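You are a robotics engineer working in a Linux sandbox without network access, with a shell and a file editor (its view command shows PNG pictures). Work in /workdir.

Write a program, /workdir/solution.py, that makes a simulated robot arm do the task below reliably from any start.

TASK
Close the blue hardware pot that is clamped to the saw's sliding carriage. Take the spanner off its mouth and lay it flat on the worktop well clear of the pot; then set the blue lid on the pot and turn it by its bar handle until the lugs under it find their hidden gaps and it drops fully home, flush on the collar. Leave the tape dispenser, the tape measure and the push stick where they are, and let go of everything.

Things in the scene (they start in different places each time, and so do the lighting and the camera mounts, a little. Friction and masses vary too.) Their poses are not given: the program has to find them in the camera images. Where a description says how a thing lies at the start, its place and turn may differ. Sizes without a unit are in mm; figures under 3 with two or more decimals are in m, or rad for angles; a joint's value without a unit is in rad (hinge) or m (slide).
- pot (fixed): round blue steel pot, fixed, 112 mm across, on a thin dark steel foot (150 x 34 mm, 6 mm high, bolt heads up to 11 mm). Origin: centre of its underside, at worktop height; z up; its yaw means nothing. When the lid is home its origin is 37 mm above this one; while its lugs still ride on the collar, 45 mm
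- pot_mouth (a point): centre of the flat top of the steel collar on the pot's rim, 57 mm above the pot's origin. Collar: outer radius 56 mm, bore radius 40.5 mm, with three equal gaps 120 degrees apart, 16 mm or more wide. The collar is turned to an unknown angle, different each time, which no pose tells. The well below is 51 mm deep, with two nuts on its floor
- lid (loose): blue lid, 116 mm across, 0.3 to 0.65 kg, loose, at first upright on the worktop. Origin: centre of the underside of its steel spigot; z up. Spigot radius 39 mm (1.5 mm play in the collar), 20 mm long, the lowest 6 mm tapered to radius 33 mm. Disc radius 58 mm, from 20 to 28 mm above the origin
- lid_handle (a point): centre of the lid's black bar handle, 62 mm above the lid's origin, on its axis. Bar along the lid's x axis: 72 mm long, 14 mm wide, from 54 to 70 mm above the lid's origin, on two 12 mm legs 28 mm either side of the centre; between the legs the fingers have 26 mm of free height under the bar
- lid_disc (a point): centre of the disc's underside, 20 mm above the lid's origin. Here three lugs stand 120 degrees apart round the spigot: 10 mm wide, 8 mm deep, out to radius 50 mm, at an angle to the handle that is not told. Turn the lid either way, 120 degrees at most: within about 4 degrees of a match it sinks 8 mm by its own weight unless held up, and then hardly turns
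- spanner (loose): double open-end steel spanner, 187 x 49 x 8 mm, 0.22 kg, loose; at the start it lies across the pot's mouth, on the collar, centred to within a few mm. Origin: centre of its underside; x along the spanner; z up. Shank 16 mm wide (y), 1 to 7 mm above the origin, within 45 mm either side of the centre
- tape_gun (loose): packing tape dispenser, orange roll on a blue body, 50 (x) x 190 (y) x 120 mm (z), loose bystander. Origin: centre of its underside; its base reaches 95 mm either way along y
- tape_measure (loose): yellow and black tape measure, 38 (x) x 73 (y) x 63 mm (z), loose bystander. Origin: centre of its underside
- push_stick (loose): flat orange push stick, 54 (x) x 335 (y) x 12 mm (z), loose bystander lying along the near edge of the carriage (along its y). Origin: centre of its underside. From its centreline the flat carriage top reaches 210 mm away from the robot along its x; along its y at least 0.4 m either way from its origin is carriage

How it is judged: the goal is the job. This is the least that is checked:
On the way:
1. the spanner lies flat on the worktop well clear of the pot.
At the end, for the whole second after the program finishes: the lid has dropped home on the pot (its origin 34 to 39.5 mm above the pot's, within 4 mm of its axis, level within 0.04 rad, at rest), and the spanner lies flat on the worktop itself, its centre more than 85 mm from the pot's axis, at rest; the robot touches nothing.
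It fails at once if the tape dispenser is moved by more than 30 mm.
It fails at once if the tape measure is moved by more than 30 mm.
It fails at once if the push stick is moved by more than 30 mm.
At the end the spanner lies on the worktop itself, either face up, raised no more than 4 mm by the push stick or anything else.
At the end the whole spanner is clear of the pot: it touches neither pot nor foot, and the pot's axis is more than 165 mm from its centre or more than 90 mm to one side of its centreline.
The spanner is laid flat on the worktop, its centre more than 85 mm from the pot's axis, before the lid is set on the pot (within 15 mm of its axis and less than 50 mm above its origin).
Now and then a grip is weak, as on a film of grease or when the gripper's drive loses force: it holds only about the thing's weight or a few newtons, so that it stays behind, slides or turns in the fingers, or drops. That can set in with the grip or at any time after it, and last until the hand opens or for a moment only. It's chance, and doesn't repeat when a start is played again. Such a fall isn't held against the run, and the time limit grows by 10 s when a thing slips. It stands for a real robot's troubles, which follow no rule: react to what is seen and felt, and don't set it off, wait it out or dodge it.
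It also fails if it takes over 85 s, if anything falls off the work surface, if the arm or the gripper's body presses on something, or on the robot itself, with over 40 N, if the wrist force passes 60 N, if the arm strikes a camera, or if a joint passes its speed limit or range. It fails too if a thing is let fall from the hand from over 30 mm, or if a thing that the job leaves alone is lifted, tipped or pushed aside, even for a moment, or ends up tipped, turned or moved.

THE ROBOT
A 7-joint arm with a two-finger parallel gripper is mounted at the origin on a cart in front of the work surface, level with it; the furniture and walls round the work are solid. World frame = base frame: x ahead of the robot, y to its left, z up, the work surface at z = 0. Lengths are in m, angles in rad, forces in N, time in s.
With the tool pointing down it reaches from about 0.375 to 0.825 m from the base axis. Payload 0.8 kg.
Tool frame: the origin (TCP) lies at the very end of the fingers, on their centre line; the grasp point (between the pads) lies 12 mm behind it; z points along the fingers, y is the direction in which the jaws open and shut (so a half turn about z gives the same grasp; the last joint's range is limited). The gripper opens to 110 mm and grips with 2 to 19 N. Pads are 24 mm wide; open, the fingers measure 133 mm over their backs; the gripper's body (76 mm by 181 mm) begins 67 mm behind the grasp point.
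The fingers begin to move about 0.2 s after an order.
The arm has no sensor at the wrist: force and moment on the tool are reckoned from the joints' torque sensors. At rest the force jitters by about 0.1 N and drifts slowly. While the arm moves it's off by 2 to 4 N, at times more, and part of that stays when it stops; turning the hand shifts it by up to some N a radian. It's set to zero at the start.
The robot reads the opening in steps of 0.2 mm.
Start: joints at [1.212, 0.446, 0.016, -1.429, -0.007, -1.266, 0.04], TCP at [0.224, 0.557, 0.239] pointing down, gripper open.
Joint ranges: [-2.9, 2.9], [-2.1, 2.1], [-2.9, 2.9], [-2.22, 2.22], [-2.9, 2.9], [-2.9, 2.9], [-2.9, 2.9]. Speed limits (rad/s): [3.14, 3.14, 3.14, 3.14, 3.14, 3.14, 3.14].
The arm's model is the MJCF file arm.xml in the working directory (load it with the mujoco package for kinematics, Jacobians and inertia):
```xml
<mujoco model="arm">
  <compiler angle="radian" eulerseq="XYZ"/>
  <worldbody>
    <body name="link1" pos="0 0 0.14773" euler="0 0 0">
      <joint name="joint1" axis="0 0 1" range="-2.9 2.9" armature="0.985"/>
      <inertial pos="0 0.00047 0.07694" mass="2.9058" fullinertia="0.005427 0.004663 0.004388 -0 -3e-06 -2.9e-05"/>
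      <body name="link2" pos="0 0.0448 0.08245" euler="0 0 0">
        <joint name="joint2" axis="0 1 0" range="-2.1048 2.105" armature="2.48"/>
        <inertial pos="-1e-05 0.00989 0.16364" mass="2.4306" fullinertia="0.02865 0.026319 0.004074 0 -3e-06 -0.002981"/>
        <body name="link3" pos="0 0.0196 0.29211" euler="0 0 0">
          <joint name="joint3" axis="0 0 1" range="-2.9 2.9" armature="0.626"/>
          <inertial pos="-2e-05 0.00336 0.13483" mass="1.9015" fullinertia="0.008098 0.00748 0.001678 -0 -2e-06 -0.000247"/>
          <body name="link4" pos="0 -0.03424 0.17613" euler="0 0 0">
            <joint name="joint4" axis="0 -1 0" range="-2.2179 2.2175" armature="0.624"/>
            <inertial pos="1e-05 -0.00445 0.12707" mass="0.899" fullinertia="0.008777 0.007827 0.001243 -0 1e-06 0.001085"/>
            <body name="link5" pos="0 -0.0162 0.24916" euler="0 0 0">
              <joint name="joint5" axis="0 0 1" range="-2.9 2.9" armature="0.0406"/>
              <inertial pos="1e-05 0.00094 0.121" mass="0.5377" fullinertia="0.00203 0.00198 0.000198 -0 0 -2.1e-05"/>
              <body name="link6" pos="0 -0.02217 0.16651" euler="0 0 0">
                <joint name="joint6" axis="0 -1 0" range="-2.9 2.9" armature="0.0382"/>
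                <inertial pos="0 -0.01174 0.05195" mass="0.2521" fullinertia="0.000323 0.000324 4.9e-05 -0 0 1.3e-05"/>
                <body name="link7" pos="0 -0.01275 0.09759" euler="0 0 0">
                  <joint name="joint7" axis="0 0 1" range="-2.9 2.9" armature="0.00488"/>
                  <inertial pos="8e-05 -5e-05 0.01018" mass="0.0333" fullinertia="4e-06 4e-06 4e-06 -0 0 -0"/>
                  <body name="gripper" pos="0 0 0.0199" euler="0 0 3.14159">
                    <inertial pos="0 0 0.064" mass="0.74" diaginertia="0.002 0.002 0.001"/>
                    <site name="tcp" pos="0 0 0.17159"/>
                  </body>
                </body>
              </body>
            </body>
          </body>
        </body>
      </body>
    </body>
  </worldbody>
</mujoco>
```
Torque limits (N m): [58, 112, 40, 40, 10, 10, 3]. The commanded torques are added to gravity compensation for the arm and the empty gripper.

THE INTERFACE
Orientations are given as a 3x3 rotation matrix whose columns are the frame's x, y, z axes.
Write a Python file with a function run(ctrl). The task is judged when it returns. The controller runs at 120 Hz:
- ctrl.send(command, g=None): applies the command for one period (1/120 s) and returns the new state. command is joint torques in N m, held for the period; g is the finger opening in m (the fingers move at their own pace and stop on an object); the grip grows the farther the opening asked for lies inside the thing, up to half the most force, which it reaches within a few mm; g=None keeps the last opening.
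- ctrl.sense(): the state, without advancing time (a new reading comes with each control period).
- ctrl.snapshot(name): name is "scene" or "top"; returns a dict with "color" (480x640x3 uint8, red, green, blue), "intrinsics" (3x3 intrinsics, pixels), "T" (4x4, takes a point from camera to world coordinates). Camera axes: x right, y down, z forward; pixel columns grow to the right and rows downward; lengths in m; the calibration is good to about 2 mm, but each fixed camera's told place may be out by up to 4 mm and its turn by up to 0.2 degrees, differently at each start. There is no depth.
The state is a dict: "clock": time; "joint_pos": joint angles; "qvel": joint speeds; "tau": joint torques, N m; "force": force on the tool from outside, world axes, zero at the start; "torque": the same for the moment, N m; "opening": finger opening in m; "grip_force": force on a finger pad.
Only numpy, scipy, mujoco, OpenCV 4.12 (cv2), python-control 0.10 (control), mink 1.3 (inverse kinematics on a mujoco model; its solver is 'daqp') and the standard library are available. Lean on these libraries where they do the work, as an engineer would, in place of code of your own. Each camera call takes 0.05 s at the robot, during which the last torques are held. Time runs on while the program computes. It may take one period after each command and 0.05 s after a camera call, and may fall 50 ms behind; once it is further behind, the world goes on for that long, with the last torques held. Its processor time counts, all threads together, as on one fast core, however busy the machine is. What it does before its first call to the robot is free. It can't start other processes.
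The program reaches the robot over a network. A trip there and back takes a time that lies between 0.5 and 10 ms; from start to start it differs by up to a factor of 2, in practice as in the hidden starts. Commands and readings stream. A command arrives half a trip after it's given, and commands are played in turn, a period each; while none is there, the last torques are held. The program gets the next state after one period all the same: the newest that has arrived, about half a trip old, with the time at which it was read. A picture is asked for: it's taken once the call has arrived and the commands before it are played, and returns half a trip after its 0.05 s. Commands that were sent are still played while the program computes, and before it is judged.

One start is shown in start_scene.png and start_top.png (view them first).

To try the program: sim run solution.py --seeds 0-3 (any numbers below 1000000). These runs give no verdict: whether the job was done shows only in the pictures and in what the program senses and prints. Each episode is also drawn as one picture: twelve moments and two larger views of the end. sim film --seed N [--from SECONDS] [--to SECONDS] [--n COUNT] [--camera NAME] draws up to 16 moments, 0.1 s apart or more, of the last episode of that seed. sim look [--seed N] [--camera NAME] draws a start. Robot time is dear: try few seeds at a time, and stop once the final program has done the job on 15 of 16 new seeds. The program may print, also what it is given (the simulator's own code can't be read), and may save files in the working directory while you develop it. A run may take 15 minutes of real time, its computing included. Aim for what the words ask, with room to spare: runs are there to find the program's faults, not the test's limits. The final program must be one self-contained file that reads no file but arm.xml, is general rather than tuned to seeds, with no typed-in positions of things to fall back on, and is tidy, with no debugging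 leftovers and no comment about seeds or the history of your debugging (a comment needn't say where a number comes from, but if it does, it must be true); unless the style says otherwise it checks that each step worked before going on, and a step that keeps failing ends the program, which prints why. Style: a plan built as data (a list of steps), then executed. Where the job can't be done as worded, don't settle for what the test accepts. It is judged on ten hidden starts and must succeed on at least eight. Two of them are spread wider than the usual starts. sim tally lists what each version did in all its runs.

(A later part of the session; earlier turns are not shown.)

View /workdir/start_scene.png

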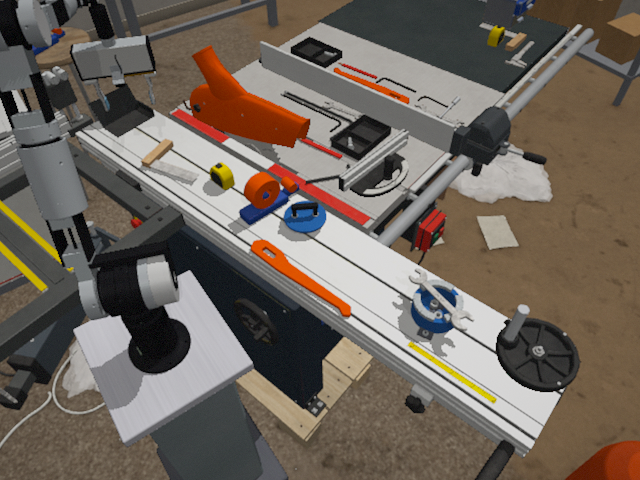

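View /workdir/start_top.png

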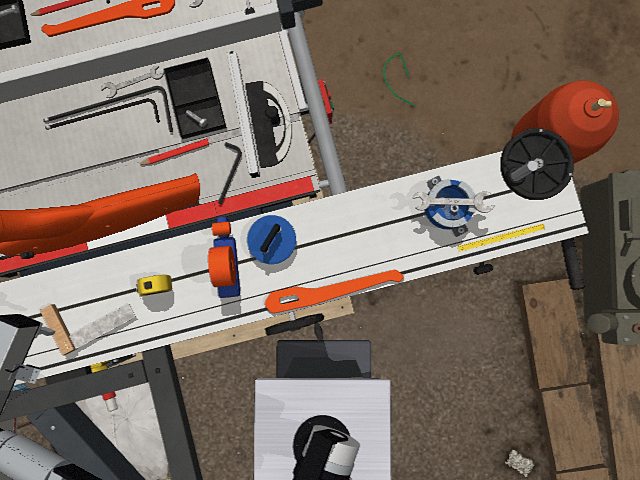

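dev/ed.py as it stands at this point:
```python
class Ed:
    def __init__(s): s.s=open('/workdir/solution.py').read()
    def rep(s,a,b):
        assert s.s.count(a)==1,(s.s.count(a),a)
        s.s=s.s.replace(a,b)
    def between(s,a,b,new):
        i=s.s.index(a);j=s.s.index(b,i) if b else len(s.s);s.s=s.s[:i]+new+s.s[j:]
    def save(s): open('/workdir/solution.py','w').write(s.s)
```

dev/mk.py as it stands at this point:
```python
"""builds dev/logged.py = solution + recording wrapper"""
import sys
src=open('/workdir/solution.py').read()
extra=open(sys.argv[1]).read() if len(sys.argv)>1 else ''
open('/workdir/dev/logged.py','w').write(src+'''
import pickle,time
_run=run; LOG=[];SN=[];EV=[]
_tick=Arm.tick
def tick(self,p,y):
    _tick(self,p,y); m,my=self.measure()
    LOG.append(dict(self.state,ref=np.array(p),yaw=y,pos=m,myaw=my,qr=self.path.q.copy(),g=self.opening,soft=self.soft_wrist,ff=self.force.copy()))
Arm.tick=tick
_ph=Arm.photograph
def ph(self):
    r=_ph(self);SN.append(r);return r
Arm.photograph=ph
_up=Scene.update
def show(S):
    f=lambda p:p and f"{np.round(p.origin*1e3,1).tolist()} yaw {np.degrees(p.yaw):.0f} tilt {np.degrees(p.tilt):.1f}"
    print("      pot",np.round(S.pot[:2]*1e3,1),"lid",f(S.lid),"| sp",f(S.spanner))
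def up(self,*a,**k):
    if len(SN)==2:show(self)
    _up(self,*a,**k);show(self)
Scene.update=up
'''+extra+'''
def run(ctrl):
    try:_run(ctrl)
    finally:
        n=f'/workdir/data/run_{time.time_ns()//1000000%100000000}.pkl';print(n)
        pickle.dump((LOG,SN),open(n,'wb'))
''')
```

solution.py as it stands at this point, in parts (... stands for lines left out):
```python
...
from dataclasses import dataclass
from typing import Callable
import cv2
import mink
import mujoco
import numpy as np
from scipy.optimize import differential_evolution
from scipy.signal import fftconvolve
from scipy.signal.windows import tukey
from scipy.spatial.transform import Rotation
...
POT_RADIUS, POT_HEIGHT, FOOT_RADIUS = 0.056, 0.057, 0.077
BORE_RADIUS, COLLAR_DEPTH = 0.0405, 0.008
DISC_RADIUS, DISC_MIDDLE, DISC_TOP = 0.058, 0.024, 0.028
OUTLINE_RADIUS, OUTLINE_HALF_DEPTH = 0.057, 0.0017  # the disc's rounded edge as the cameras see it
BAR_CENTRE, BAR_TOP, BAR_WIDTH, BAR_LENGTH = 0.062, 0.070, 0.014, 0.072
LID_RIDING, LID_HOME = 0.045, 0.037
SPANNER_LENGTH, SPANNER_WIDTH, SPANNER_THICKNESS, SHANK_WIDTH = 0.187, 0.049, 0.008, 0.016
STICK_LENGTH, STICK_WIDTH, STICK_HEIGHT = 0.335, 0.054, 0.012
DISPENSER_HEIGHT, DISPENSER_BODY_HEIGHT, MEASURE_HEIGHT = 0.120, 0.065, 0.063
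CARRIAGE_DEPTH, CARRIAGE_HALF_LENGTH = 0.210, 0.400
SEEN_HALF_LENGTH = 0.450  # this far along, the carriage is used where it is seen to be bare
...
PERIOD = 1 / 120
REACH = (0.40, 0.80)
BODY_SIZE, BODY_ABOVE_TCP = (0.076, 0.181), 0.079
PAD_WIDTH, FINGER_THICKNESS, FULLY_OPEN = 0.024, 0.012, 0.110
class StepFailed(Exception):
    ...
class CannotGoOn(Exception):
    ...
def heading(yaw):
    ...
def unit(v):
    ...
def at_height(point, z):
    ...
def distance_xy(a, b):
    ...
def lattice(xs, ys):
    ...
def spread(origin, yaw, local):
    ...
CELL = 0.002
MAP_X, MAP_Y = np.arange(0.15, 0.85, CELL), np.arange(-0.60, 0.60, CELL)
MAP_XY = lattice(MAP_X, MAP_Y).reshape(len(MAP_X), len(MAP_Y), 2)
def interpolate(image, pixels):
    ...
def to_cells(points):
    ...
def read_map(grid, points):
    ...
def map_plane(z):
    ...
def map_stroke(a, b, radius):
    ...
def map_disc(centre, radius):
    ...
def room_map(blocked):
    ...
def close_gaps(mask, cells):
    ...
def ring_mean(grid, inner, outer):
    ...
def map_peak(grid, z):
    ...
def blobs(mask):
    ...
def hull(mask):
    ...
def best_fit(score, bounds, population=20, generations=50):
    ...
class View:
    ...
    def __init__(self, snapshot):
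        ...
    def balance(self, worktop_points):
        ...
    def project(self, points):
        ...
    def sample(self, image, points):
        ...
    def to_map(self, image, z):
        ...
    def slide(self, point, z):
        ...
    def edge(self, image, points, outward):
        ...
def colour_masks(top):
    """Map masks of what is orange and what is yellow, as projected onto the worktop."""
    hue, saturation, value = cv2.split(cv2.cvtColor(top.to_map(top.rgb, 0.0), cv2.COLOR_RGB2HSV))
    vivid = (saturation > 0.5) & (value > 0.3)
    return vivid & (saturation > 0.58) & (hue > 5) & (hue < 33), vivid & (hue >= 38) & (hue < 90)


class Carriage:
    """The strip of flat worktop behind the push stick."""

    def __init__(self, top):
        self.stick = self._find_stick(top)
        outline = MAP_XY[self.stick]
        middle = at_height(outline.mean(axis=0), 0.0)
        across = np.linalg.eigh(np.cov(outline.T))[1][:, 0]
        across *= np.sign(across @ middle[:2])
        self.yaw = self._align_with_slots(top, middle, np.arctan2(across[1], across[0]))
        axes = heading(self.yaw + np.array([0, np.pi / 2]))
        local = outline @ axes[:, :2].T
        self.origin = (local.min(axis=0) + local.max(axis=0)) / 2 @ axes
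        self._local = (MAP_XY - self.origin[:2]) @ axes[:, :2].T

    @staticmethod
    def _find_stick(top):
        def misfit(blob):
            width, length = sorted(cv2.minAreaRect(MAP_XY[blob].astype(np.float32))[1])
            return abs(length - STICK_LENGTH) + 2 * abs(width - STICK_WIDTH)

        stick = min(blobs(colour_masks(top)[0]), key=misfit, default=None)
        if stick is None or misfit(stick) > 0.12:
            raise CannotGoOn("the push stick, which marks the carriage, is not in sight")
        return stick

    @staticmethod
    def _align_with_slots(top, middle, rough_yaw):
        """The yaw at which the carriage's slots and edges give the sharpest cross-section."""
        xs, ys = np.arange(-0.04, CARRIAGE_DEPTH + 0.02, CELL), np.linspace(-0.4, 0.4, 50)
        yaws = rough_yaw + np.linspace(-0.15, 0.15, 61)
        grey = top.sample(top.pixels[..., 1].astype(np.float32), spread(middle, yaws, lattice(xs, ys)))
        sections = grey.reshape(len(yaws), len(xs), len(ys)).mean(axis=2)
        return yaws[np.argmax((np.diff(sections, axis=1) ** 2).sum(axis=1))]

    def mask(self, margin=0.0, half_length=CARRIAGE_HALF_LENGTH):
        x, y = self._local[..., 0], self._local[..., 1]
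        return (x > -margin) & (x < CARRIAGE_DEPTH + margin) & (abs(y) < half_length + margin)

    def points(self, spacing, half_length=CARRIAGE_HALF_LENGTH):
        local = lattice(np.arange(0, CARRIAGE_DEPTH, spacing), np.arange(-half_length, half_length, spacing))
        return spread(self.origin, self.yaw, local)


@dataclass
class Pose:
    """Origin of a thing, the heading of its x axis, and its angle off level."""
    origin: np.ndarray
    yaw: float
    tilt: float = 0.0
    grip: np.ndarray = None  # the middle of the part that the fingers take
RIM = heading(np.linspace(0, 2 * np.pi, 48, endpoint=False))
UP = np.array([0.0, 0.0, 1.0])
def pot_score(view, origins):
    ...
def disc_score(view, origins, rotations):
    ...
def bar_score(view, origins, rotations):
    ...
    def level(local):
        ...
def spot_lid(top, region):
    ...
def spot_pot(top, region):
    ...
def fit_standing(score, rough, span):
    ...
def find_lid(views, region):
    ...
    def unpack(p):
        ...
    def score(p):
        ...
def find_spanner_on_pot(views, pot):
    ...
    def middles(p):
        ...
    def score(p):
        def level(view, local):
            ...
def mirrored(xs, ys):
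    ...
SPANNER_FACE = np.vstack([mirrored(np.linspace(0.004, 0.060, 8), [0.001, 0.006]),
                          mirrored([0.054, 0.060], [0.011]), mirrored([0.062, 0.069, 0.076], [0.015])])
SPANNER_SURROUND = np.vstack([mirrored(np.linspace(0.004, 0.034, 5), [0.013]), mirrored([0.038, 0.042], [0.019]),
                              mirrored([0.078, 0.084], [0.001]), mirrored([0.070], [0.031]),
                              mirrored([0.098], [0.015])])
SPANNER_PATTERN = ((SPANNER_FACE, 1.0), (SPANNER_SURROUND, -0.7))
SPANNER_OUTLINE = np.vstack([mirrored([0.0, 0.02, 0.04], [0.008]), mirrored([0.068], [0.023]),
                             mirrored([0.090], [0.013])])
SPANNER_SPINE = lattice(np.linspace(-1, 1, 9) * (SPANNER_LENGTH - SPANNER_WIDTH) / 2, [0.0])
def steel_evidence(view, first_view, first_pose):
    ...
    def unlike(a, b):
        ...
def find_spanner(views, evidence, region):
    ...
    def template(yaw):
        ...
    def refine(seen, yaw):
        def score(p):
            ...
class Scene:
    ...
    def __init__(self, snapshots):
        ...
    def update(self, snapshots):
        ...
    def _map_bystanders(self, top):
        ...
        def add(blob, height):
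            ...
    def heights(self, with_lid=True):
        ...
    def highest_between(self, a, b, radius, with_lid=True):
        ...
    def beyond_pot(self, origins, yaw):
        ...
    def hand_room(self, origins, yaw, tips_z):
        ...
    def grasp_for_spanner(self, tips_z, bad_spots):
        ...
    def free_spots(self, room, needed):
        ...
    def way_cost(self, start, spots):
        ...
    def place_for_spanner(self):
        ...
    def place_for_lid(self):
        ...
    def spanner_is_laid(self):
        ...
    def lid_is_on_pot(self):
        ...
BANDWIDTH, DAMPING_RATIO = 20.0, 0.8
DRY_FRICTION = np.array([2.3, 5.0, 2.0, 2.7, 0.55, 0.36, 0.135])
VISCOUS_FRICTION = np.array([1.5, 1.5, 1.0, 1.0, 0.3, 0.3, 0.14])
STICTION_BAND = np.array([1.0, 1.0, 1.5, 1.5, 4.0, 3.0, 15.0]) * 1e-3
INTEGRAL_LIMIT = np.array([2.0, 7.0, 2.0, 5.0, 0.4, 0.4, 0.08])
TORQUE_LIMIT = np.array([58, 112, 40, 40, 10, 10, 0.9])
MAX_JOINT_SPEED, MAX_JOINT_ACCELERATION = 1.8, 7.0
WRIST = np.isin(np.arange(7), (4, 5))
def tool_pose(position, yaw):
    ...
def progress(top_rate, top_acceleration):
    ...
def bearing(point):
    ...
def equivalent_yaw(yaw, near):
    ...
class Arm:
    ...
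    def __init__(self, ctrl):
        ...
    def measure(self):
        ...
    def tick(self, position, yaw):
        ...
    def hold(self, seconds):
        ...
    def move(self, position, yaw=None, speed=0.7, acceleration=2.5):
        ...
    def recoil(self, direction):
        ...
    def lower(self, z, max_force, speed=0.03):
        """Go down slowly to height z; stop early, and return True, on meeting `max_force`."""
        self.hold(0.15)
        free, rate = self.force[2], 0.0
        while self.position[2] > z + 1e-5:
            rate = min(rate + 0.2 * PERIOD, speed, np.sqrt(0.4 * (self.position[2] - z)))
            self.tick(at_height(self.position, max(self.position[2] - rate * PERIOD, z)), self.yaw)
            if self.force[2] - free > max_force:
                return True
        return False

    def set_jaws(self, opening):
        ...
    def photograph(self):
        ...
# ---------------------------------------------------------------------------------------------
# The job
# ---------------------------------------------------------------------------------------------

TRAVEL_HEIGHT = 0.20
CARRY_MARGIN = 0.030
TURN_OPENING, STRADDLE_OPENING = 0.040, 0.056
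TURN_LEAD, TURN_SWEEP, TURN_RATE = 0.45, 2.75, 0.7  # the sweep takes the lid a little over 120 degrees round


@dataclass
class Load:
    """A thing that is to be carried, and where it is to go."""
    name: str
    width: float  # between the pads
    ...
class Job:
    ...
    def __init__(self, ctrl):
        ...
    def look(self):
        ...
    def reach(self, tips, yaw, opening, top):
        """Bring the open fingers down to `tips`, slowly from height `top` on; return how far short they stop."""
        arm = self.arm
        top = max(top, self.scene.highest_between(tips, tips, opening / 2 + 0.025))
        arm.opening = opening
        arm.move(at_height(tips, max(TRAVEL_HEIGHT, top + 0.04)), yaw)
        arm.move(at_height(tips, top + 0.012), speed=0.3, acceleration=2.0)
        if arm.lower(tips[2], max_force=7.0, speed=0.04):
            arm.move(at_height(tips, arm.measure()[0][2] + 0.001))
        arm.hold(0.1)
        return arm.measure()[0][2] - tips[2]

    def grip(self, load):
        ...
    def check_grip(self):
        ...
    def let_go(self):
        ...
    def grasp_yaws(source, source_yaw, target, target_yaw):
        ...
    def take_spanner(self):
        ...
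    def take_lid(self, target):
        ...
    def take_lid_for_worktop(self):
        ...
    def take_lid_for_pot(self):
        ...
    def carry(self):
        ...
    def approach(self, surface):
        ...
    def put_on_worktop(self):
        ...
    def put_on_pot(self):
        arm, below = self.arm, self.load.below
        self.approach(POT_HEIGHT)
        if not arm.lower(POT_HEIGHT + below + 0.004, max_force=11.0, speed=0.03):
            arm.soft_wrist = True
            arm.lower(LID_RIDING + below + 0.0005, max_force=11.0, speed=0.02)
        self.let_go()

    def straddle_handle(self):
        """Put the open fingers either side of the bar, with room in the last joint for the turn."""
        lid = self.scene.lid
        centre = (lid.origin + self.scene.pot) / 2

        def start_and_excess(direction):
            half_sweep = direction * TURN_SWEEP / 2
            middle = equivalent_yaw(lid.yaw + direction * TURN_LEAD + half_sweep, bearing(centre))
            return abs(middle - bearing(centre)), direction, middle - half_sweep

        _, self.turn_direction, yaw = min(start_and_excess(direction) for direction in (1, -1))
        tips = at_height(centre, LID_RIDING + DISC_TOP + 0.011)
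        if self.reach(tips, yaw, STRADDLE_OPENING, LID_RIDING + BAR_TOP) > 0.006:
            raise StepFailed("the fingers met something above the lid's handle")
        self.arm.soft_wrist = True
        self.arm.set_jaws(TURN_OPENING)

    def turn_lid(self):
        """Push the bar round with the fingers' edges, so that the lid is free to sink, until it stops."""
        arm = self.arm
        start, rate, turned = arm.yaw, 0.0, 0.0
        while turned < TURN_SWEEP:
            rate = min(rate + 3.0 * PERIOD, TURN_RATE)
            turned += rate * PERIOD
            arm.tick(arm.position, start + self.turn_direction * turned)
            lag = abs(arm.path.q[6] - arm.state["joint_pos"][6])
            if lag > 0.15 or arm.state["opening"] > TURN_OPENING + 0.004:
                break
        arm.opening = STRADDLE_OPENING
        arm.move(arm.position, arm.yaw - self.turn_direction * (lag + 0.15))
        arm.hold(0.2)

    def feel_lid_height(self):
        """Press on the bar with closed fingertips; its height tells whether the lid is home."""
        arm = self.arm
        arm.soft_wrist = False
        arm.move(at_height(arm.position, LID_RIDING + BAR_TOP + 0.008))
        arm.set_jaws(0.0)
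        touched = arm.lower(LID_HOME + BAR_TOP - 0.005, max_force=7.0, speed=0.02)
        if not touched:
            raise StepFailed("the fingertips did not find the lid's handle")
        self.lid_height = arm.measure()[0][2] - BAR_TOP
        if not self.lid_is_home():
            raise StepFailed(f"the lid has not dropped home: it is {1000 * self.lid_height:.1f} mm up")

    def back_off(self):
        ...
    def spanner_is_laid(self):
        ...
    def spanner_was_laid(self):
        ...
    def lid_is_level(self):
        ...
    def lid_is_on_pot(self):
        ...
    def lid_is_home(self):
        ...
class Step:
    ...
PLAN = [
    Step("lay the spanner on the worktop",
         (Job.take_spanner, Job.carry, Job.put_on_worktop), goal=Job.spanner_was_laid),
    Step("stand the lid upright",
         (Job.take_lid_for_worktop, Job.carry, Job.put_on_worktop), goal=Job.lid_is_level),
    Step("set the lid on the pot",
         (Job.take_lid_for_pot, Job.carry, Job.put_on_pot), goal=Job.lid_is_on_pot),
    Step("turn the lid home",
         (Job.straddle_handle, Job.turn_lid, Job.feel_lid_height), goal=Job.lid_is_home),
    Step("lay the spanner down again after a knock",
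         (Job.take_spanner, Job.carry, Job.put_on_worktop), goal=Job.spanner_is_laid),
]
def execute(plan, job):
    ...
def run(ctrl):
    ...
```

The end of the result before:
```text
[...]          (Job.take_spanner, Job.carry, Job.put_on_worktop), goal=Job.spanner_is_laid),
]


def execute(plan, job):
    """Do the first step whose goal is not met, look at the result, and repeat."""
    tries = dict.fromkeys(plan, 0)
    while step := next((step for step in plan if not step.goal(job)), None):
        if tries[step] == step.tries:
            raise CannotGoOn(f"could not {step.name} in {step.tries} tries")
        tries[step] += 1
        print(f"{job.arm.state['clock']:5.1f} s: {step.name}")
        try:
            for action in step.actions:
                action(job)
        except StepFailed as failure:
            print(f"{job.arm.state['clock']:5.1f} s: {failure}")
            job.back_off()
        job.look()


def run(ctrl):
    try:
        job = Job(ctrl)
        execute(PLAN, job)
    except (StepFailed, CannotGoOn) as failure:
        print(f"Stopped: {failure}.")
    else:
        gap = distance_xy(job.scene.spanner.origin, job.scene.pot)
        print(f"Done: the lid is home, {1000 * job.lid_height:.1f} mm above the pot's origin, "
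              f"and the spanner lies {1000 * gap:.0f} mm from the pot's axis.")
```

```bash
cd /workdir/dev; python - <<'E'
from ed import Ed
e=Ed()
e.rep('''"""Go down slowly to height z; stop early, and return True, on meeting `max_force`."""''','''"""Go down slowly to height z. On meeting `max_force`, ease off and return the height of the contact."""''')
e.rep('''                return True
        return False
''','''                contact = self.measure()[0][2]
                self.move(at_height(self.position, contact + 0.001))
                return contact
        return None
''')
e.rep('''        if arm.lower(tips[2], max_force=7.0, speed=0.04):
            arm.move(at_height(tips, arm.measure()[0][2] + 0.001))
''','''        arm.lower(tips[2], max_force=7.0, speed=0.04)
''')
e.rep("if not arm.lower(POT_HEIGHT + below + 0.004, max_force=11.0, speed=0.03):","if arm.lower(POT_HEIGHT + below + 0.004, max_force=11.0, speed=0.03) is None:")
e.rep("        touched = arm.lower(","        contact = arm.lower(")
e.rep("        if not touched:","        if contact is None:")
e.rep("self.lid_height = arm.measure()[0][2] - BAR_TOP","self.lid_height = contact - BAR_TOP")
e.rep('''        def start_and_excess(direction):
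''','''        def option(direction):
            """How far off its middle the last joint would work, the direction, and the starting yaw."""
''')
e.rep("min(start_and_excess(direction) for","min(option(direction) for")
e.rep("    tilt: float = 0.0\n    grip: np.ndarray = None ","    tilt: float\n    grip: np.ndarray ")
e.rep("TURN_LEAD, TURN_SWEEP, TURN_RATE = 0.45, 2.75, 0.7  # the sweep takes the lid a little over 120 degrees round\n",
"""TURN_LEAD = 0.45  # the open jaws come down this much askew of the bar, which saves idle turning
TURN_SWEEP, TURN_RATE = 2.75, 0.7  # the sweep covers the 120 degrees from gap to gap, with some to spare
STALL_LAG = 0.15  # the last joint falls this far behind when the lugs have sunk and the lid is blocked
""")
e.rep("if lag > 0.15 or","if lag > STALL_LAG or")
e.save()
E
sed -n 358,722p ../solution.py; awk 'length>120{print FILENAME": "FNR": "length}' ../solution.py
cat > mis.py <<'E'
_tl=Job.take_lid;N=[0];RNG=np.random.default_rng(time.time_ns()%2**32)
def tl(self,target):
    if N[0]==0:
        r=RNG.uniform(.012,.035);target=target+r*heading(RNG.uniform(0,6.28));print('   TEST OFFSET',round(r*1e3))
    N[0]+=1;_tl(self,target)
Job.take_lid=tl
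E
cd ..; python dev/mk.py dev/mis.py; sim run dev/logged.py --seeds 12-14
```

```text
    def middles(p):
        return at_height(pot, POT_HEIGHT + 0.006) + p[:, 1:] * heading(p[:, 0] + np.pi / 2)

    def score(p):
        def level(view, local):
            return view.sample(view.bright, spread(middles(p), p[:, 0], local)).mean(axis=1)
        return sum(weight * (level(view, on) - level(view, beside)) for view, weight in zip(views, (0.7, 0.3)))

    best, contrast = best_fit(score, [(-0.3, np.pi + 0.3), (-0.015, 0.015)], population=40)
    if contrast < 0.2:
        raise CannotGoOn("no spanner is to be seen across the pot's mouth")
    origin = at_height(middles(best[None])[0], POT_HEIGHT)
    return Pose(origin, best[0], 0.0, origin + SPANNER_THICKNESS / 2 * UP)


def mirrored(xs, ys):
    """Plane points at all four sign combinations of the given coordinates."""
    return lattice(np.r_[xs, np.negative(xs)], np.r_[ys, np.negative(ys)])


SPANNER_FACE = np.vstack([mirrored(np.linspace(0.004, 0.060, 8), [0.001, 0.006]),
                          mirrored([0.054, 0.060], [0.011]), mirrored([0.062, 0.069, 0.076], [0.015])])
SPANNER_SURROUND = np.vstack([mirrored(np.linspace(0.004, 0.034, 5), [0.013]), mirrored([0.038, 0.042], [0.019]),
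                              mirrored([0.078, 0.084], [0.001]), mirrored([0.070], [0.031]),
                              mirrored([0.098], [0.015])])
SPANNER_PATTERN = ((SPANNER_FACE, 1.0), (SPANNER_SURROUND, -0.7))
SPANNER_OUTLINE = np.vstack([mirrored([0.0, 0.02, 0.04], [0.008]), mirrored([0.068], [0.023]),
                             mirrored([0.090], [0.013])])
SPANNER_SPINE = lattice(np.linspace(-1, 1, 9) * (SPANNER_LENGTH - SPANNER_WIDTH) / 2, [0.0])


def steel_evidence(view, first_view, first_pose):
    """Image, 0 to 1, of pale grey pixels that are not bare worktop and may be the moved spanner."""
    def unlike(a, b):
        return np.clip((cv2.GaussianBlur(abs(a - b).mean(axis=2), (0, 0), 0.6) - 0.015) / 0.025, 0, 1)

    now = view.rgb
    plain = (abs(now - 1).max(axis=2, keepdims=True) < 0.12).astype(np.float32)
    bare = cv2.blur(now * plain, (51, 51)) / (cv2.blur(plain, (51, 51))[..., None] + 1e-6)
    pale = (view.bright > 0.5) & (np.ptp(now, axis=2) < 0.2)
    changed = unlike(now, first_view.rgb)
    corners = spread(first_pose.grip, first_pose.yaw,
                     lattice([-0.5, 0.5], [-0.5, 0.5])[[0, 1, 3, 2]] * (SPANNER_LENGTH + 0.01, SPANNER_WIDTH))
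    cv2.fillConvexPoly(changed, np.int32(np.round(view.project(corners[None]))), 1.0)
    return cv2.GaussianBlur(np.minimum(changed, unlike(now, bare)) * pale, (0, 0), 0.7)


def find_spanner(views, evidence, region):
    """The spanner's pose, wherever it is and however it leans, or None if it is not to be seen."""
    def template(yaw):
        kernel = np.zeros((55, 55), np.float32)
        for local, weight in SPANNER_PATTERN:
            cells = np.round(spread(np.zeros(3), yaw, local)[:, :2] / (2 * CELL)).astype(int) + 27
            np.add.at(kernel, tuple(cells.T), weight / len(local))
        return kernel

    def refine(seen, yaw):
        def score(p):
            centres = views[0].slide(seen, p[:, 2]) + np.pad(p[:, :2], ((0, 0), (0, 1)))
            axes = Rotation.from_euler("ZY", p[:, 3:]).as_matrix()[:, :, :2].transpose(0, 2, 1)
            return sum(weight * view.sample(image, centres[:, None] + local @ axes).mean(axis=1)
                       for view, image in zip(views, evidence)
                       for local, weight in SPANNER_PATTERN) - 0.15 * abs(p[:, 4])

        best, quality = best_fit(score, [(-0.02, 0.02)] * 2 + [(0.0, 0.13), (yaw - 0.3, yaw + 0.3), (-0.8, 0.8)],
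                                 population=15, generations=60)
        face = views[0].slide(seen, best[2]) + at_height(best, 0.0)
        return quality, Pose(face - 0.006 * UP, best[3], abs(best[4]), face - 0.002 * UP)

    yaws = np.linspace(0, np.pi, 20, endpoint=False)
    fits = []
    for z in (0.006, POT_HEIGHT + 0.006):
        coarse = cv2.pyrDown(sum(view.to_map(image, z) for view, image in zip(views, evidence)))
        matches = np.array([fftconvolve(coarse, template(yaw), mode="same") for yaw in yaws]) * region[::2, ::2]
        turn, row, col = np.unravel_index(np.argmax(matches), matches.shape)
        fits.append(refine(at_height(MAP_XY[2 * row, 2 * col], z), yaws[turn]))
    quality, pose = max(fits, key=lambda fit: fit[0])
    return pose if quality > 0.45 else None


class Scene:
    """What the cameras have shown: the poses of the things, and a map of their heights."""

    def __init__(self, snapshots):
        views = [View(snapshot) for snapshot in snapshots]
        palest = views[0].to_map(views[0].pixels, 0.0).min(axis=2)
        views[0].balance(map_plane(0.0)[palest > np.percentile(palest, 85)][::10])
        self.carriage = Carriage(views[0])
        for view in views:
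            view.balance(self.carriage.points(0.01))
        self._region = self.carriage.mask(0.06, SEEN_HALF_LENGTH)
        lid = spot_lid(views[0], self._region)
        pot = spot_pot(views[0], self._region & ~map_disc(lid, 0.09))

        # The cameras' mounts are a little off: move both to where they agree on the lid and the pot.
        lids = [fit_standing(lambda o: disc_score(view, o, np.tile(np.eye(3), (len(o), 1, 1))), lid, 0.02)
                for view in views]
        pots = [fit_standing(lambda o: pot_score(view, o), pot, 0.02) for view in views]
        disagreement = (lids[0] - lids[1] + pots[0] - pots[1]) / 2
        for view, share in zip(views, (-0.5, 0.5)):
            view.eye += share * disagreement
        self._first_views = views

        self.pot = np.mean(pots, axis=0)
        self.lid = find_lid(views, self._region)
        self.spanner = self._first_spanner = find_spanner_on_pot(views, self.pot)
        self._fixed_heights = self._map_bystanders(views[0])

    def update(self, snapshots):
        views = [View(snapshot) for snapshot in snapshots]
        for view, first in zip(views, self._first_views):
            view.eye = first.eye
            view.balance(self.carriage.points(0.01))
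        self.lid = find_lid(views, self._region)
        evidence = [steel_evidence(view, first, self._first_spanner)
                    for view, first in zip(views, self._first_views)]
        self.spanner = find_spanner(views, evidence, self._region)
        if self.spanner is not None and np.linalg.norm(self.spanner.origin - self._first_spanner.origin) < 0.012:
            self.spanner = find_spanner_on_pot(views, self.pot)

    def _map_bystanders(self, top):
        """Heights of all that is on the carriage, except the lid and the spanner."""
        carriage = self.carriage
        strip = carriage.mask(0.018, SEEN_HALF_LENGTH + 0.1)
        orange, yellow = colour_masks(top)
        blue = top.to_map(top.blue, 0.0) > 0.3
        for centre in (at_height(self.pot, POT_HEIGHT / 2), at_height(self.lid.origin, DISC_MIDDLE)):
            blue &= ~map_disc(top.slide(centre, 0.0), 0.075)
        layers = [map_disc(self.pot, FOOT_RADIUS) * STICK_HEIGHT, map_disc(self.pot, POT_RADIUS) * POT_HEIGHT]

        def add(blob, height):
            """A tall thing's top is seen displaced, so cover its outline at both heights."""
            raised = read_map(blob.astype(np.float32), top.slide(map_plane(height), 0.0)) > 0.5
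            layers.append(hull(blob | raised) * height)

        add(carriage.stick, STICK_HEIGHT)
        for blob in blobs(close_gaps(yellow & strip, 5)):
            add(blob, MEASURE_HEIGHT if room_map(~hull(blob)).max() > 0.014 else STICK_HEIGHT)
        for blob in blobs(close_gaps((orange | blue) & strip & ~carriage.stick, 5)):
            if (blob & carriage.mask(-0.03)).any():
                add(blob, DISPENSER_BODY_HEIGHT)
        for blob in blobs(orange & ~carriage.stick & carriage.mask(0.10)):
            add(blob, DISPENSER_HEIGHT)  # the tape roll, and the saw's blade guard beside the carriage

        # Beyond the part known to be clear, whatever is not bare worktop is taken to be tall.
        bare = close_gaps(top.to_map(top.bright, 0.0) > 0.65, 7)
        known = room_map(np.any(layers, axis=0)) < 0.008
        beyond = carriage.mask(-0.015, SEEN_HALF_LENGTH + 0.15) & ~carriage.mask(0.01)
        return np.max([*layers, (beyond & ~bare & ~known) * DISPENSER_HEIGHT], axis=0)

    def heights(self, with_lid=True):
        if not with_lid:
            return self._fixed_heights
        base = max(self.lid.origin[2], 0.0)
        half_bar = (BAR_LENGTH - BAR_WIDTH) / 2 * heading(self.lid.yaw)
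        bar = map_stroke(self.lid.grip - half_bar, self.lid.grip + half_bar, 0.010)
        return np.max([self._fixed_heights, map_disc(self.lid.origin, DISC_RADIUS) * (base + DISC_TOP),
                       bar * (base + BAR_TOP)], axis=0)

    def highest_between(self, a, b, radius, with_lid=True):
        """Height of the tallest thing within `radius` of the straight way from a to b."""
        return self.heights(with_lid)[map_stroke(a, b, radius)].max()

    def beyond_pot(self, origins, yaw):
        """By how much a spanner lying there would be farther from the pot than it has to be."""
        aside = abs((self.pot - origins) @ heading(yaw + np.pi / 2))
        return np.maximum(distance_xy(origins, self.pot) - 0.165, aside - 0.090)

    def hand_room(self, origins, yaw, tips_z):
        """Gap between the gripper's body and the nearest tall thing, with the fingertips at each origin."""
        outline = lattice(np.linspace(-0.5, 0.5, 3) * BODY_SIZE[0], np.linspace(-0.5, 0.5, 7) * BODY_SIZE[1])
        room = room_map(self.heights() > tips_z + BODY_ABOVE_TCP - 0.006)
        return np.array([read_map(room, spread(origins, turn, outline)).min(axis=1) for turn in np.atleast_1d(yaw)])

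    def grasp_for_spanner(self, tips_z, bad_spots):
        """Shift along the shank, yaw and opening with which the hand gets at the spanner.

        Square on and in the middle is best; closing the jaws straightens a skew grasp. The fingers
        keep off tall things, and if they can, off low ones and off `bad_spots`, where they have failed.
        """
        pose = self.spanner
        shifts = np.linspace(-0.032, 0.032, 17)
        spots = pose.grip + shifts[:, None] * heading(pose.yaw)
        skews = np.linspace(-0.5, 0.5, 5)
        tall_room, low_room = (room_map(self.heights() > tips_z + step) for step in (0.015, 0.004))
        repeats = sum(np.maximum(0.03 - distance_xy(spots, spot), 0) for spot in bad_spots)
        options = []
        for skew, hand_room in zip(skews, self.hand_room(spots, pose.yaw + skews, tips_z)):
            for play in (0.011, 0.006):
                half = SHANK_WIDTH / 2 / np.cos(skew) + PAD_WIDTH / 2 * abs(np.tan(skew)) + play
                corners = mirrored([0.0, PAD_WIDTH / 2], [half, half + FINGER_THICKNESS])
                fingers = spread(spots, pose.yaw + skew, corners)
                room = np.minimum(read_map(tall_room, fingers).min(axis=1), hand_room - 0.002)
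                on_low_thing = (read_map(low_room, fingers) < 0.003).mean(axis=1)
                merit = (np.minimum(room, 0.010) + 0.5 * play
                         - 0.15 * abs(shifts) - 0.01 * abs(skew) - 0.03 * on_low_thing - repeats)
                options += [(merit[i], shifts[i], pose.yaw + skew, 2 * half) for i in np.flatnonzero(room > 0.001)]
        if not options:
            raise CannotGoOn("the spanner lies where the fingers cannot get at it")
        return max(options)[1:]

    def free_spots(self, room, needed):
        """Points of the worktop within reach at which the map `room` is above `needed`."""
        spots = self.carriage.points(0.005, SEEN_HALF_LENGTH)
        radius = np.linalg.norm(spots, axis=1)
        spots = spots[(radius > REACH[0]) & (radius < REACH[1]) & (read_map(room, spots[None])[0] > needed)]
        if len(spots) == 0:
            raise CannotGoOn("there is no free place on the carriage")
        return spots

    def way_cost(self, start, spots):
        """Penalty, in m of room, for long ways and for ways over something tall."""
        ways = np.linspace(start, spots, 12, axis=1)
        over_tall = read_map(room_map(self._fixed_heights > BAR_TOP), ways).min(axis=1) < 0.03
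        return 0.04 * distance_xy(spots, start) + 0.010 * over_tall

    def place_for_spanner(self):
        """Origin and yaw at which to lay the spanner: with room to spare, and not far to go."""
        blocked = (self.heights() > 0) | (room_map(self._fixed_heights > 0) < 0.006)
        floor = room_map(blocked | ~self.carriage.mask(0.012, SEEN_HALF_LENGTH)) - SPANNER_WIDTH / 2
        spots = self.free_spots(floor, 0.015)
        yaws = self.carriage.yaw + np.linspace(0, np.pi, 24, endpoint=False)
        room = np.min([[read_map(floor, spread(spots, yaw, SPANNER_SPINE)).min(axis=1) for yaw in yaws],
                       [self.beyond_pot(spots, yaw) - 0.010 for yaw in yaws],
                       self.hand_room(spots, yaws, 0.0) - 0.010], axis=0)
        if room.max() < 0.002:
            raise CannotGoOn("there is no free place for the spanner on the carriage")
        merit = -np.maximum(0.032 - room, 0) ** 2 / 0.012 - self.way_cost(self.spanner.origin, spots) - (room < 0.002)
        turn, spot = np.unravel_index(np.argmax(merit), merit.shape)
        return spots[spot], yaws[turn]

    def place_for_lid(self):
        """A free spot nearby on which to stand the lid."""
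        blocked = (self.heights(with_lid=False) > 0) | ~self.carriage.mask(0.025, SEEN_HALF_LENGTH)
        if self.spanner is not None:
            blocked |= map_stroke(*spread(self.spanner.origin, self.spanner.yaw, SPANNER_SPINE[[0, -1]]),
                                  SPANNER_WIDTH / 2)
        floor = room_map(blocked) - DISC_RADIUS
        spots = self.free_spots(floor, 0.0)
        return spots[np.argmax(np.minimum(read_map(floor, spots[None])[0], 0.03) - self.way_cost(self.lid.origin, spots))]

    def spanner_is_laid(self):
        """Low down and with nothing under it, the spanner can only be flat on the worktop."""
        pose = self.spanner
        if pose is None:
            return False
        face = spread(pose.origin[None], pose.yaw, SPANNER_OUTLINE)
        free = read_map(room_map(self.heights() > 0), face).min() > 0.002
        on_carriage = read_map(self.carriage.mask(0.015, SEEN_HALF_LENGTH).astype(np.float32), face).mean() > 0.6
        return pose.origin[2] < 0.015 and free and on_carriage and self.beyond_pot(pose.origin, pose.yaw) > 0.006

    def lid_is_on_pot(self):
        pose = self.lid
        return distance_xy(pose.origin, self.pot) < 0.007 and pose.origin[2] < LID_RIDING + 0.006 and pose.tilt < 0.1


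# ---------------------------------------------------------------------------------------------
# Moving
# ---------------------------------------------------------------------------------------------

BANDWIDTH, DAMPING_RATIO = 20.0, 0.8
DRY_FRICTION = np.array([2.3, 5.0, 2.0, 2.7, 0.55, 0.36, 0.135])
VISCOUS_FRICTION = np.array([1.5, 1.5, 1.0, 1.0, 0.3, 0.3, 0.14])
STICTION_BAND = np.array([1.0, 1.0, 1.5, 1.5, 4.0, 3.0, 15.0]) * 1e-3
INTEGRAL_LIMIT = np.array([2.0, 7.0, 2.0, 5.0, 0.4, 0.4, 0.08])
TORQUE_LIMIT = np.array([58, 112, 40, 40, 10, 10, 0.9])
MAX_JOINT_SPEED, MAX_JOINT_ACCELERATION = 1.8, 7.0
WRIST = np.isin(np.arange(7), (4, 5))


def tool_pose(position, yaw):
    """The tool pointing down, its x axis at the given heading."""
    rotation = np.column_stack([heading(yaw), heading(yaw - np.pi / 2), -UP])
    return mink.SE3.from_rotation_and_translation(mink.SO3.from_matrix(rotation), position)


def progress(top_rate, top_acceleration):
    """Share of a move done after each period: smooth ramps, with a steady stretch between them."""
    top_rate = min(top_rate, np.sqrt(2 * top_acceleration / np.pi))
    ramp = np.pi * top_rate / (2 * top_acceleration)
    seconds = 1 / top_rate + ramp
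    rates = tukey(int(np.ceil(seconds / PERIOD)) + 2, 2 * ramp / seconds)[1:]
    return np.cumsum(rates) / rates.sum()


def bearing(point):
    return np.arctan2(point[1], point[0])


def equivalent_yaw(yaw, near):
    """Of the yaws that give the same grasp, the one closest to `near`."""
    return yaw + np.pi * np.round((near - yaw) / np.pi)


class Arm:
    """Tool-down Cartesian motion: mink for the joint path, computed torque to follow it."""

    def __init__(self, ctrl):
        self.ctrl = ctrl
        self.model = mujoco.MjModel.from_xml_path("arm.xml")
        self.model.opt.gravity[:] = 0
        self.data = mujoco.MjData(self.model)
        self.inertia = np.zeros((7, 7))
        self.path = mink.Configuration(self.model)
        self.tool_task = mink.FrameTask("tcp", "site", position_cost=1.0, orientation_cost=0.5)
        self.elbow_task = mink.PostureTask(self.model, cost=[0, 0, 0.05, 0, 0, 0, 0], gain=0.02)
        self.elbow_task.set_target(np.zeros(7))
        self.limits = [mink.ConfigurationLimit(self.model, min_distance_from_limits=0.04)]

        self.state = ctrl.sense()
        self.path.update(self.state["joint_pos"])
        self.speeds, self.integral = np.zeros(7), np.zeros(7)
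        self.force = self.state["force"].copy()
        self.position, self.yaw = self.measure()
        self.parking = (self.position.copy(), self.yaw)
        self.opening = FULLY_OPEN
        self.soft_wrist = False

    def measure(self):
        """The tool's actual position and heading."""
        self.data.qpos[:] = self.state["joint_pos"]
        mujoco.mj_kinematics(self.model, self.data)
        site = self.data.site("tcp")
        return site.xpos.copy(), np.arctan2(site.xmat[3], site.xmat[0])

    def tick(self, position, yaw):
        """One control period towards the given tool pose."""
        self.position, self.yaw = position, yaw
        error = self.path.q - self.state["joint_pos"]
        self.tool_task.set_target(tool_pose(position, yaw))
        speeds = mink.solve_ik(self.path, [self.tool_task, self.elbow_task], PERIOD, "daqp",
                               damping=1e-6, limits=self.limits)
        self.path.integrate_inplace(speeds, PERIOD)
        accelerations = np.clip((speeds - self.speeds) / PERIOD, -15, 15)
        self.speeds = speeds

        self.data.qpos[:], self.data.qvel[:] = self.state["joint_pos"], speeds
        mujoco.mj_forward(self.model, self.data)
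        mujoco.mj_fullM(self.model, self.data, self.inertia)
        outside_band = error - np.clip(error, -0.3 * STICTION_BAND, 0.3 * STICTION_BAND)
        self.integral += 5 * BANDWIDTH ** 2 * np.diag(self.inertia) * outside_band * PERIOD
        self.integral = np.clip(self.integral, -INTEGRAL_LIMIT, INTEGRAL_LIMIT)
        unstick = np.clip(error / STICTION_BAND, -1, 1)
        if self.soft_wrist:
            # Weaker springs, and a dither against dry friction, let the pot's bore guide the hand.
            error[WRIST] *= 0.6
            self.integral[WRIST] = 0
            unstick[WRIST] = np.sin(2 * np.pi * 15 * self.state["clock"])
        push = np.clip(0.9 * np.tanh(speeds / 0.01) + 0.7 * unstick, -1.6, 1.6)
        friction = DRY_FRICTION * np.where(self.soft_wrist & WRIST, push, np.clip(push, -1, 1)) + VISCOUS_FRICTION * speeds
        feedback = BANDWIDTH ** 2 * error + 2 * DAMPING_RATIO * BANDWIDTH * (speeds - self.state["qvel"])
        torques = self.inertia @ (accelerations + feedback) + self.data.qfrc_bias + friction + self.integral
        self.state = self.ctrl.send(np.clip(torques, -TORQUE_LIMIT, TORQUE_LIMIT), self.opening)
        self.force += 0.25 * (self.state["force"] - self.force)

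    def hold(self, seconds):
        for _ in range(round(seconds / PERIOD)):
            self.tick(self.position, self.yaw)

    def move(self, position, yaw=None, speed=0.7, acceleration=2.5):
        """Straight move through free space; it is given up if the tool meets anything."""
        start, start_yaw = self.position, self.yaw
        step, turn = position - start, 0.0 if yaw is None else yaw - start_yaw
        length = max(np.linalg.norm(step), 0.01)
        shares = np.linspace(0, 1, 30)
../solution.py: 597: 122
../solution.py: 707: 123
seed 12: ran (60.04 s, 2.92 s of it while the program computed)
  peaks (forces smoothed over 0.04 s; joint_speed as a share of its limit): {'wrist_N': 8.94, 'joint_speed': 0.57}
  printed:
      0.0 s: lay the spanner on the worktop
          pot [ 563.7 -184.2] lid [475.8, 81.5, -1.3] yaw 139 tilt 0.9 | sp [561.8, -187.4, 57.0] yaw 148 tilt 0.0
          pot [ 563.7 -184.2] lid [476.0, 81.7, -1.5] yaw 135 tilt 1.1 | sp [496.3, -58.2, -4.8] yaw 53 tilt 3.1
     10.7 s: set the lid on the pot
       TEST OFFSET 15
          pot [ 563.7 -184.2] lid [570.0, -195.5, 51.2] yaw 131 tilt 14.7 | sp [496.2, -58.2, -4.3] yaw 53 tilt 3.2
     22.0 s: stand the lid upright
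          pot [ 563.7 -184.2] lid [610.0, -353.5, -0.4] yaw 134 tilt 0.1 | sp [496.1, -58.4, -4.2] yaw 53 tilt 3.2
     33.7 s: set the lid on the pot
          pot [ 563.7 -184.2] lid [563.6, -184.1, 44.0] yaw 136 tilt 0.4 | sp [496.2, -58.2, -3.7] yaw 53 tilt 3.7
     45.4 s: turn the lid home
          pot [ 563.7 -184.2] lid [563.5, -185.2, 35.7] yaw 72 tilt 1.8 | sp [491.0, -63.8, 6.0] yaw 53 tilt 2.4
    Done: the lid is home, 37.0 mm above the pot's origin, and the spanner lies 141 mm from the pot's axis.
    /workdir/data/run_20513966.pkl
seed 13: ran (59.14 s, 4.75 s of it while the program computed)
  peaks (forces smoothed over 0.04 s; joint_speed as a share of its limit): {'wrist_N': 7.3, 'joint_speed': 0.57}
  printed:
      0.0 s: lay the spanner on the worktop
          pot [ 515.3 -115.2] lid [478.0, 33.0, -0.7] yaw 132 tilt 0.8 | sp [515.0, -114.6, 57.0] yaw 26 tilt 0.0
          pot [ 515.3 -115.2] lid [477.8, 33.1, -0.8] yaw 132 tilt 0.5 | sp [543.0, -265.0, -2.7] yaw 166 tilt 0.4
     12.1 s: set the lid on the pot
       TEST OFFSET 23
          pot [ 515.3 -115.2] lid [496.0, -127.2, 54.1] yaw 128 tilt 20.1 | sp [543.1, -264.9, -2.9] yaw 166 tilt 0.5
     22.6 s: stand the lid upright
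          pot [ 515.3 -115.2] lid [464.9, 41.5, -0.8] yaw 130 tilt 1.2 | sp [543.3, -264.9, -3.1] yaw 166 tilt 0.5
     33.5 s: set the lid on the pot
          pot [ 515.3 -115.2] lid [515.9, -114.2, 44.0] yaw 129 tilt 1.8 | sp [543.2, -265.0, -2.9] yaw 166 tilt 0.1
     44.4 s: turn the lid home
          pot [ 515.3 -115.2] lid [516.1, -115.9, 36.1] yaw 59 tilt 1.4 | sp [543.4, -264.8, -3.3] yaw 166 tilt 0.4
    Done: the lid is home, 37.0 mm above the pot's origin, and the spanner lies 152 mm from the pot's axis.
    /workdir/data/run_20521423.pkl
seed 14: ran (59.24 s, 2.8 s of it while the program computed)
  peaks (forces smoothed over 0.04 s; joint_speed as a share of its limit): {'wrist_N': 8.01, 'joint_speed': 0.57}
  printed:
      0.0 s: lay the spanner on the worktop
          pot [481.9  45.7] lid [545.6, -218.9, -1.9] yaw 154 tilt 1.2 | sp [481.6, 45.6, 57.0] yaw 114 tilt 0.0
          pot [481.9  45.7] lid [545.7, -219.0, -2.0] yaw 154 tilt 1.5 | sp [503.7, -105.9, -2.9] yaw 46 tilt 1.7
     10.5 s: set the lid on the pot
       TEST OFFSET 30
          pot [481.9  45.7] lid [478.5, 22.1, 53.9] yaw 156 tilt 20.6 | sp [503.7, -105.9, -2.9] yaw 46 tilt 1.7
     21.6 s: stand the lid upright
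          pot [481.9  45.7] lid [566.1, -206.9, -1.1] yaw 156 tilt 1.1 | sp [503.7, -105.9, -2.9] yaw 46 tilt 1.7
     33.3 s: set the lid on the pot
          pot [481.9  45.7] lid [480.8, 47.0, 45.5] yaw 156 tilt 0.6 | sp [504.1, -105.4, -3.8] yaw 46 tilt 1.8
     44.9 s: turn the lid home
          pot [481.9  45.7] lid [481.8, 45.2, 37.2] yaw 81 tilt 0.7 | sp [504.0, -105.6, -3.3] yaw 46 tilt 1.8
    Done: the lid is home, 37.0 mm above the pot's origin, and the spanner lies 153 mm from the pot's axis.
    /workdir/data/run_20524255.pkl
seed 12 drawn, picture: /workdir/pics/film_45_12.png
seed 13 drawn, picture: /workdir/pics/film_45_13.png
seed 14 drawn, picture: /workdir/pics/film_45_14.png
3 run
```

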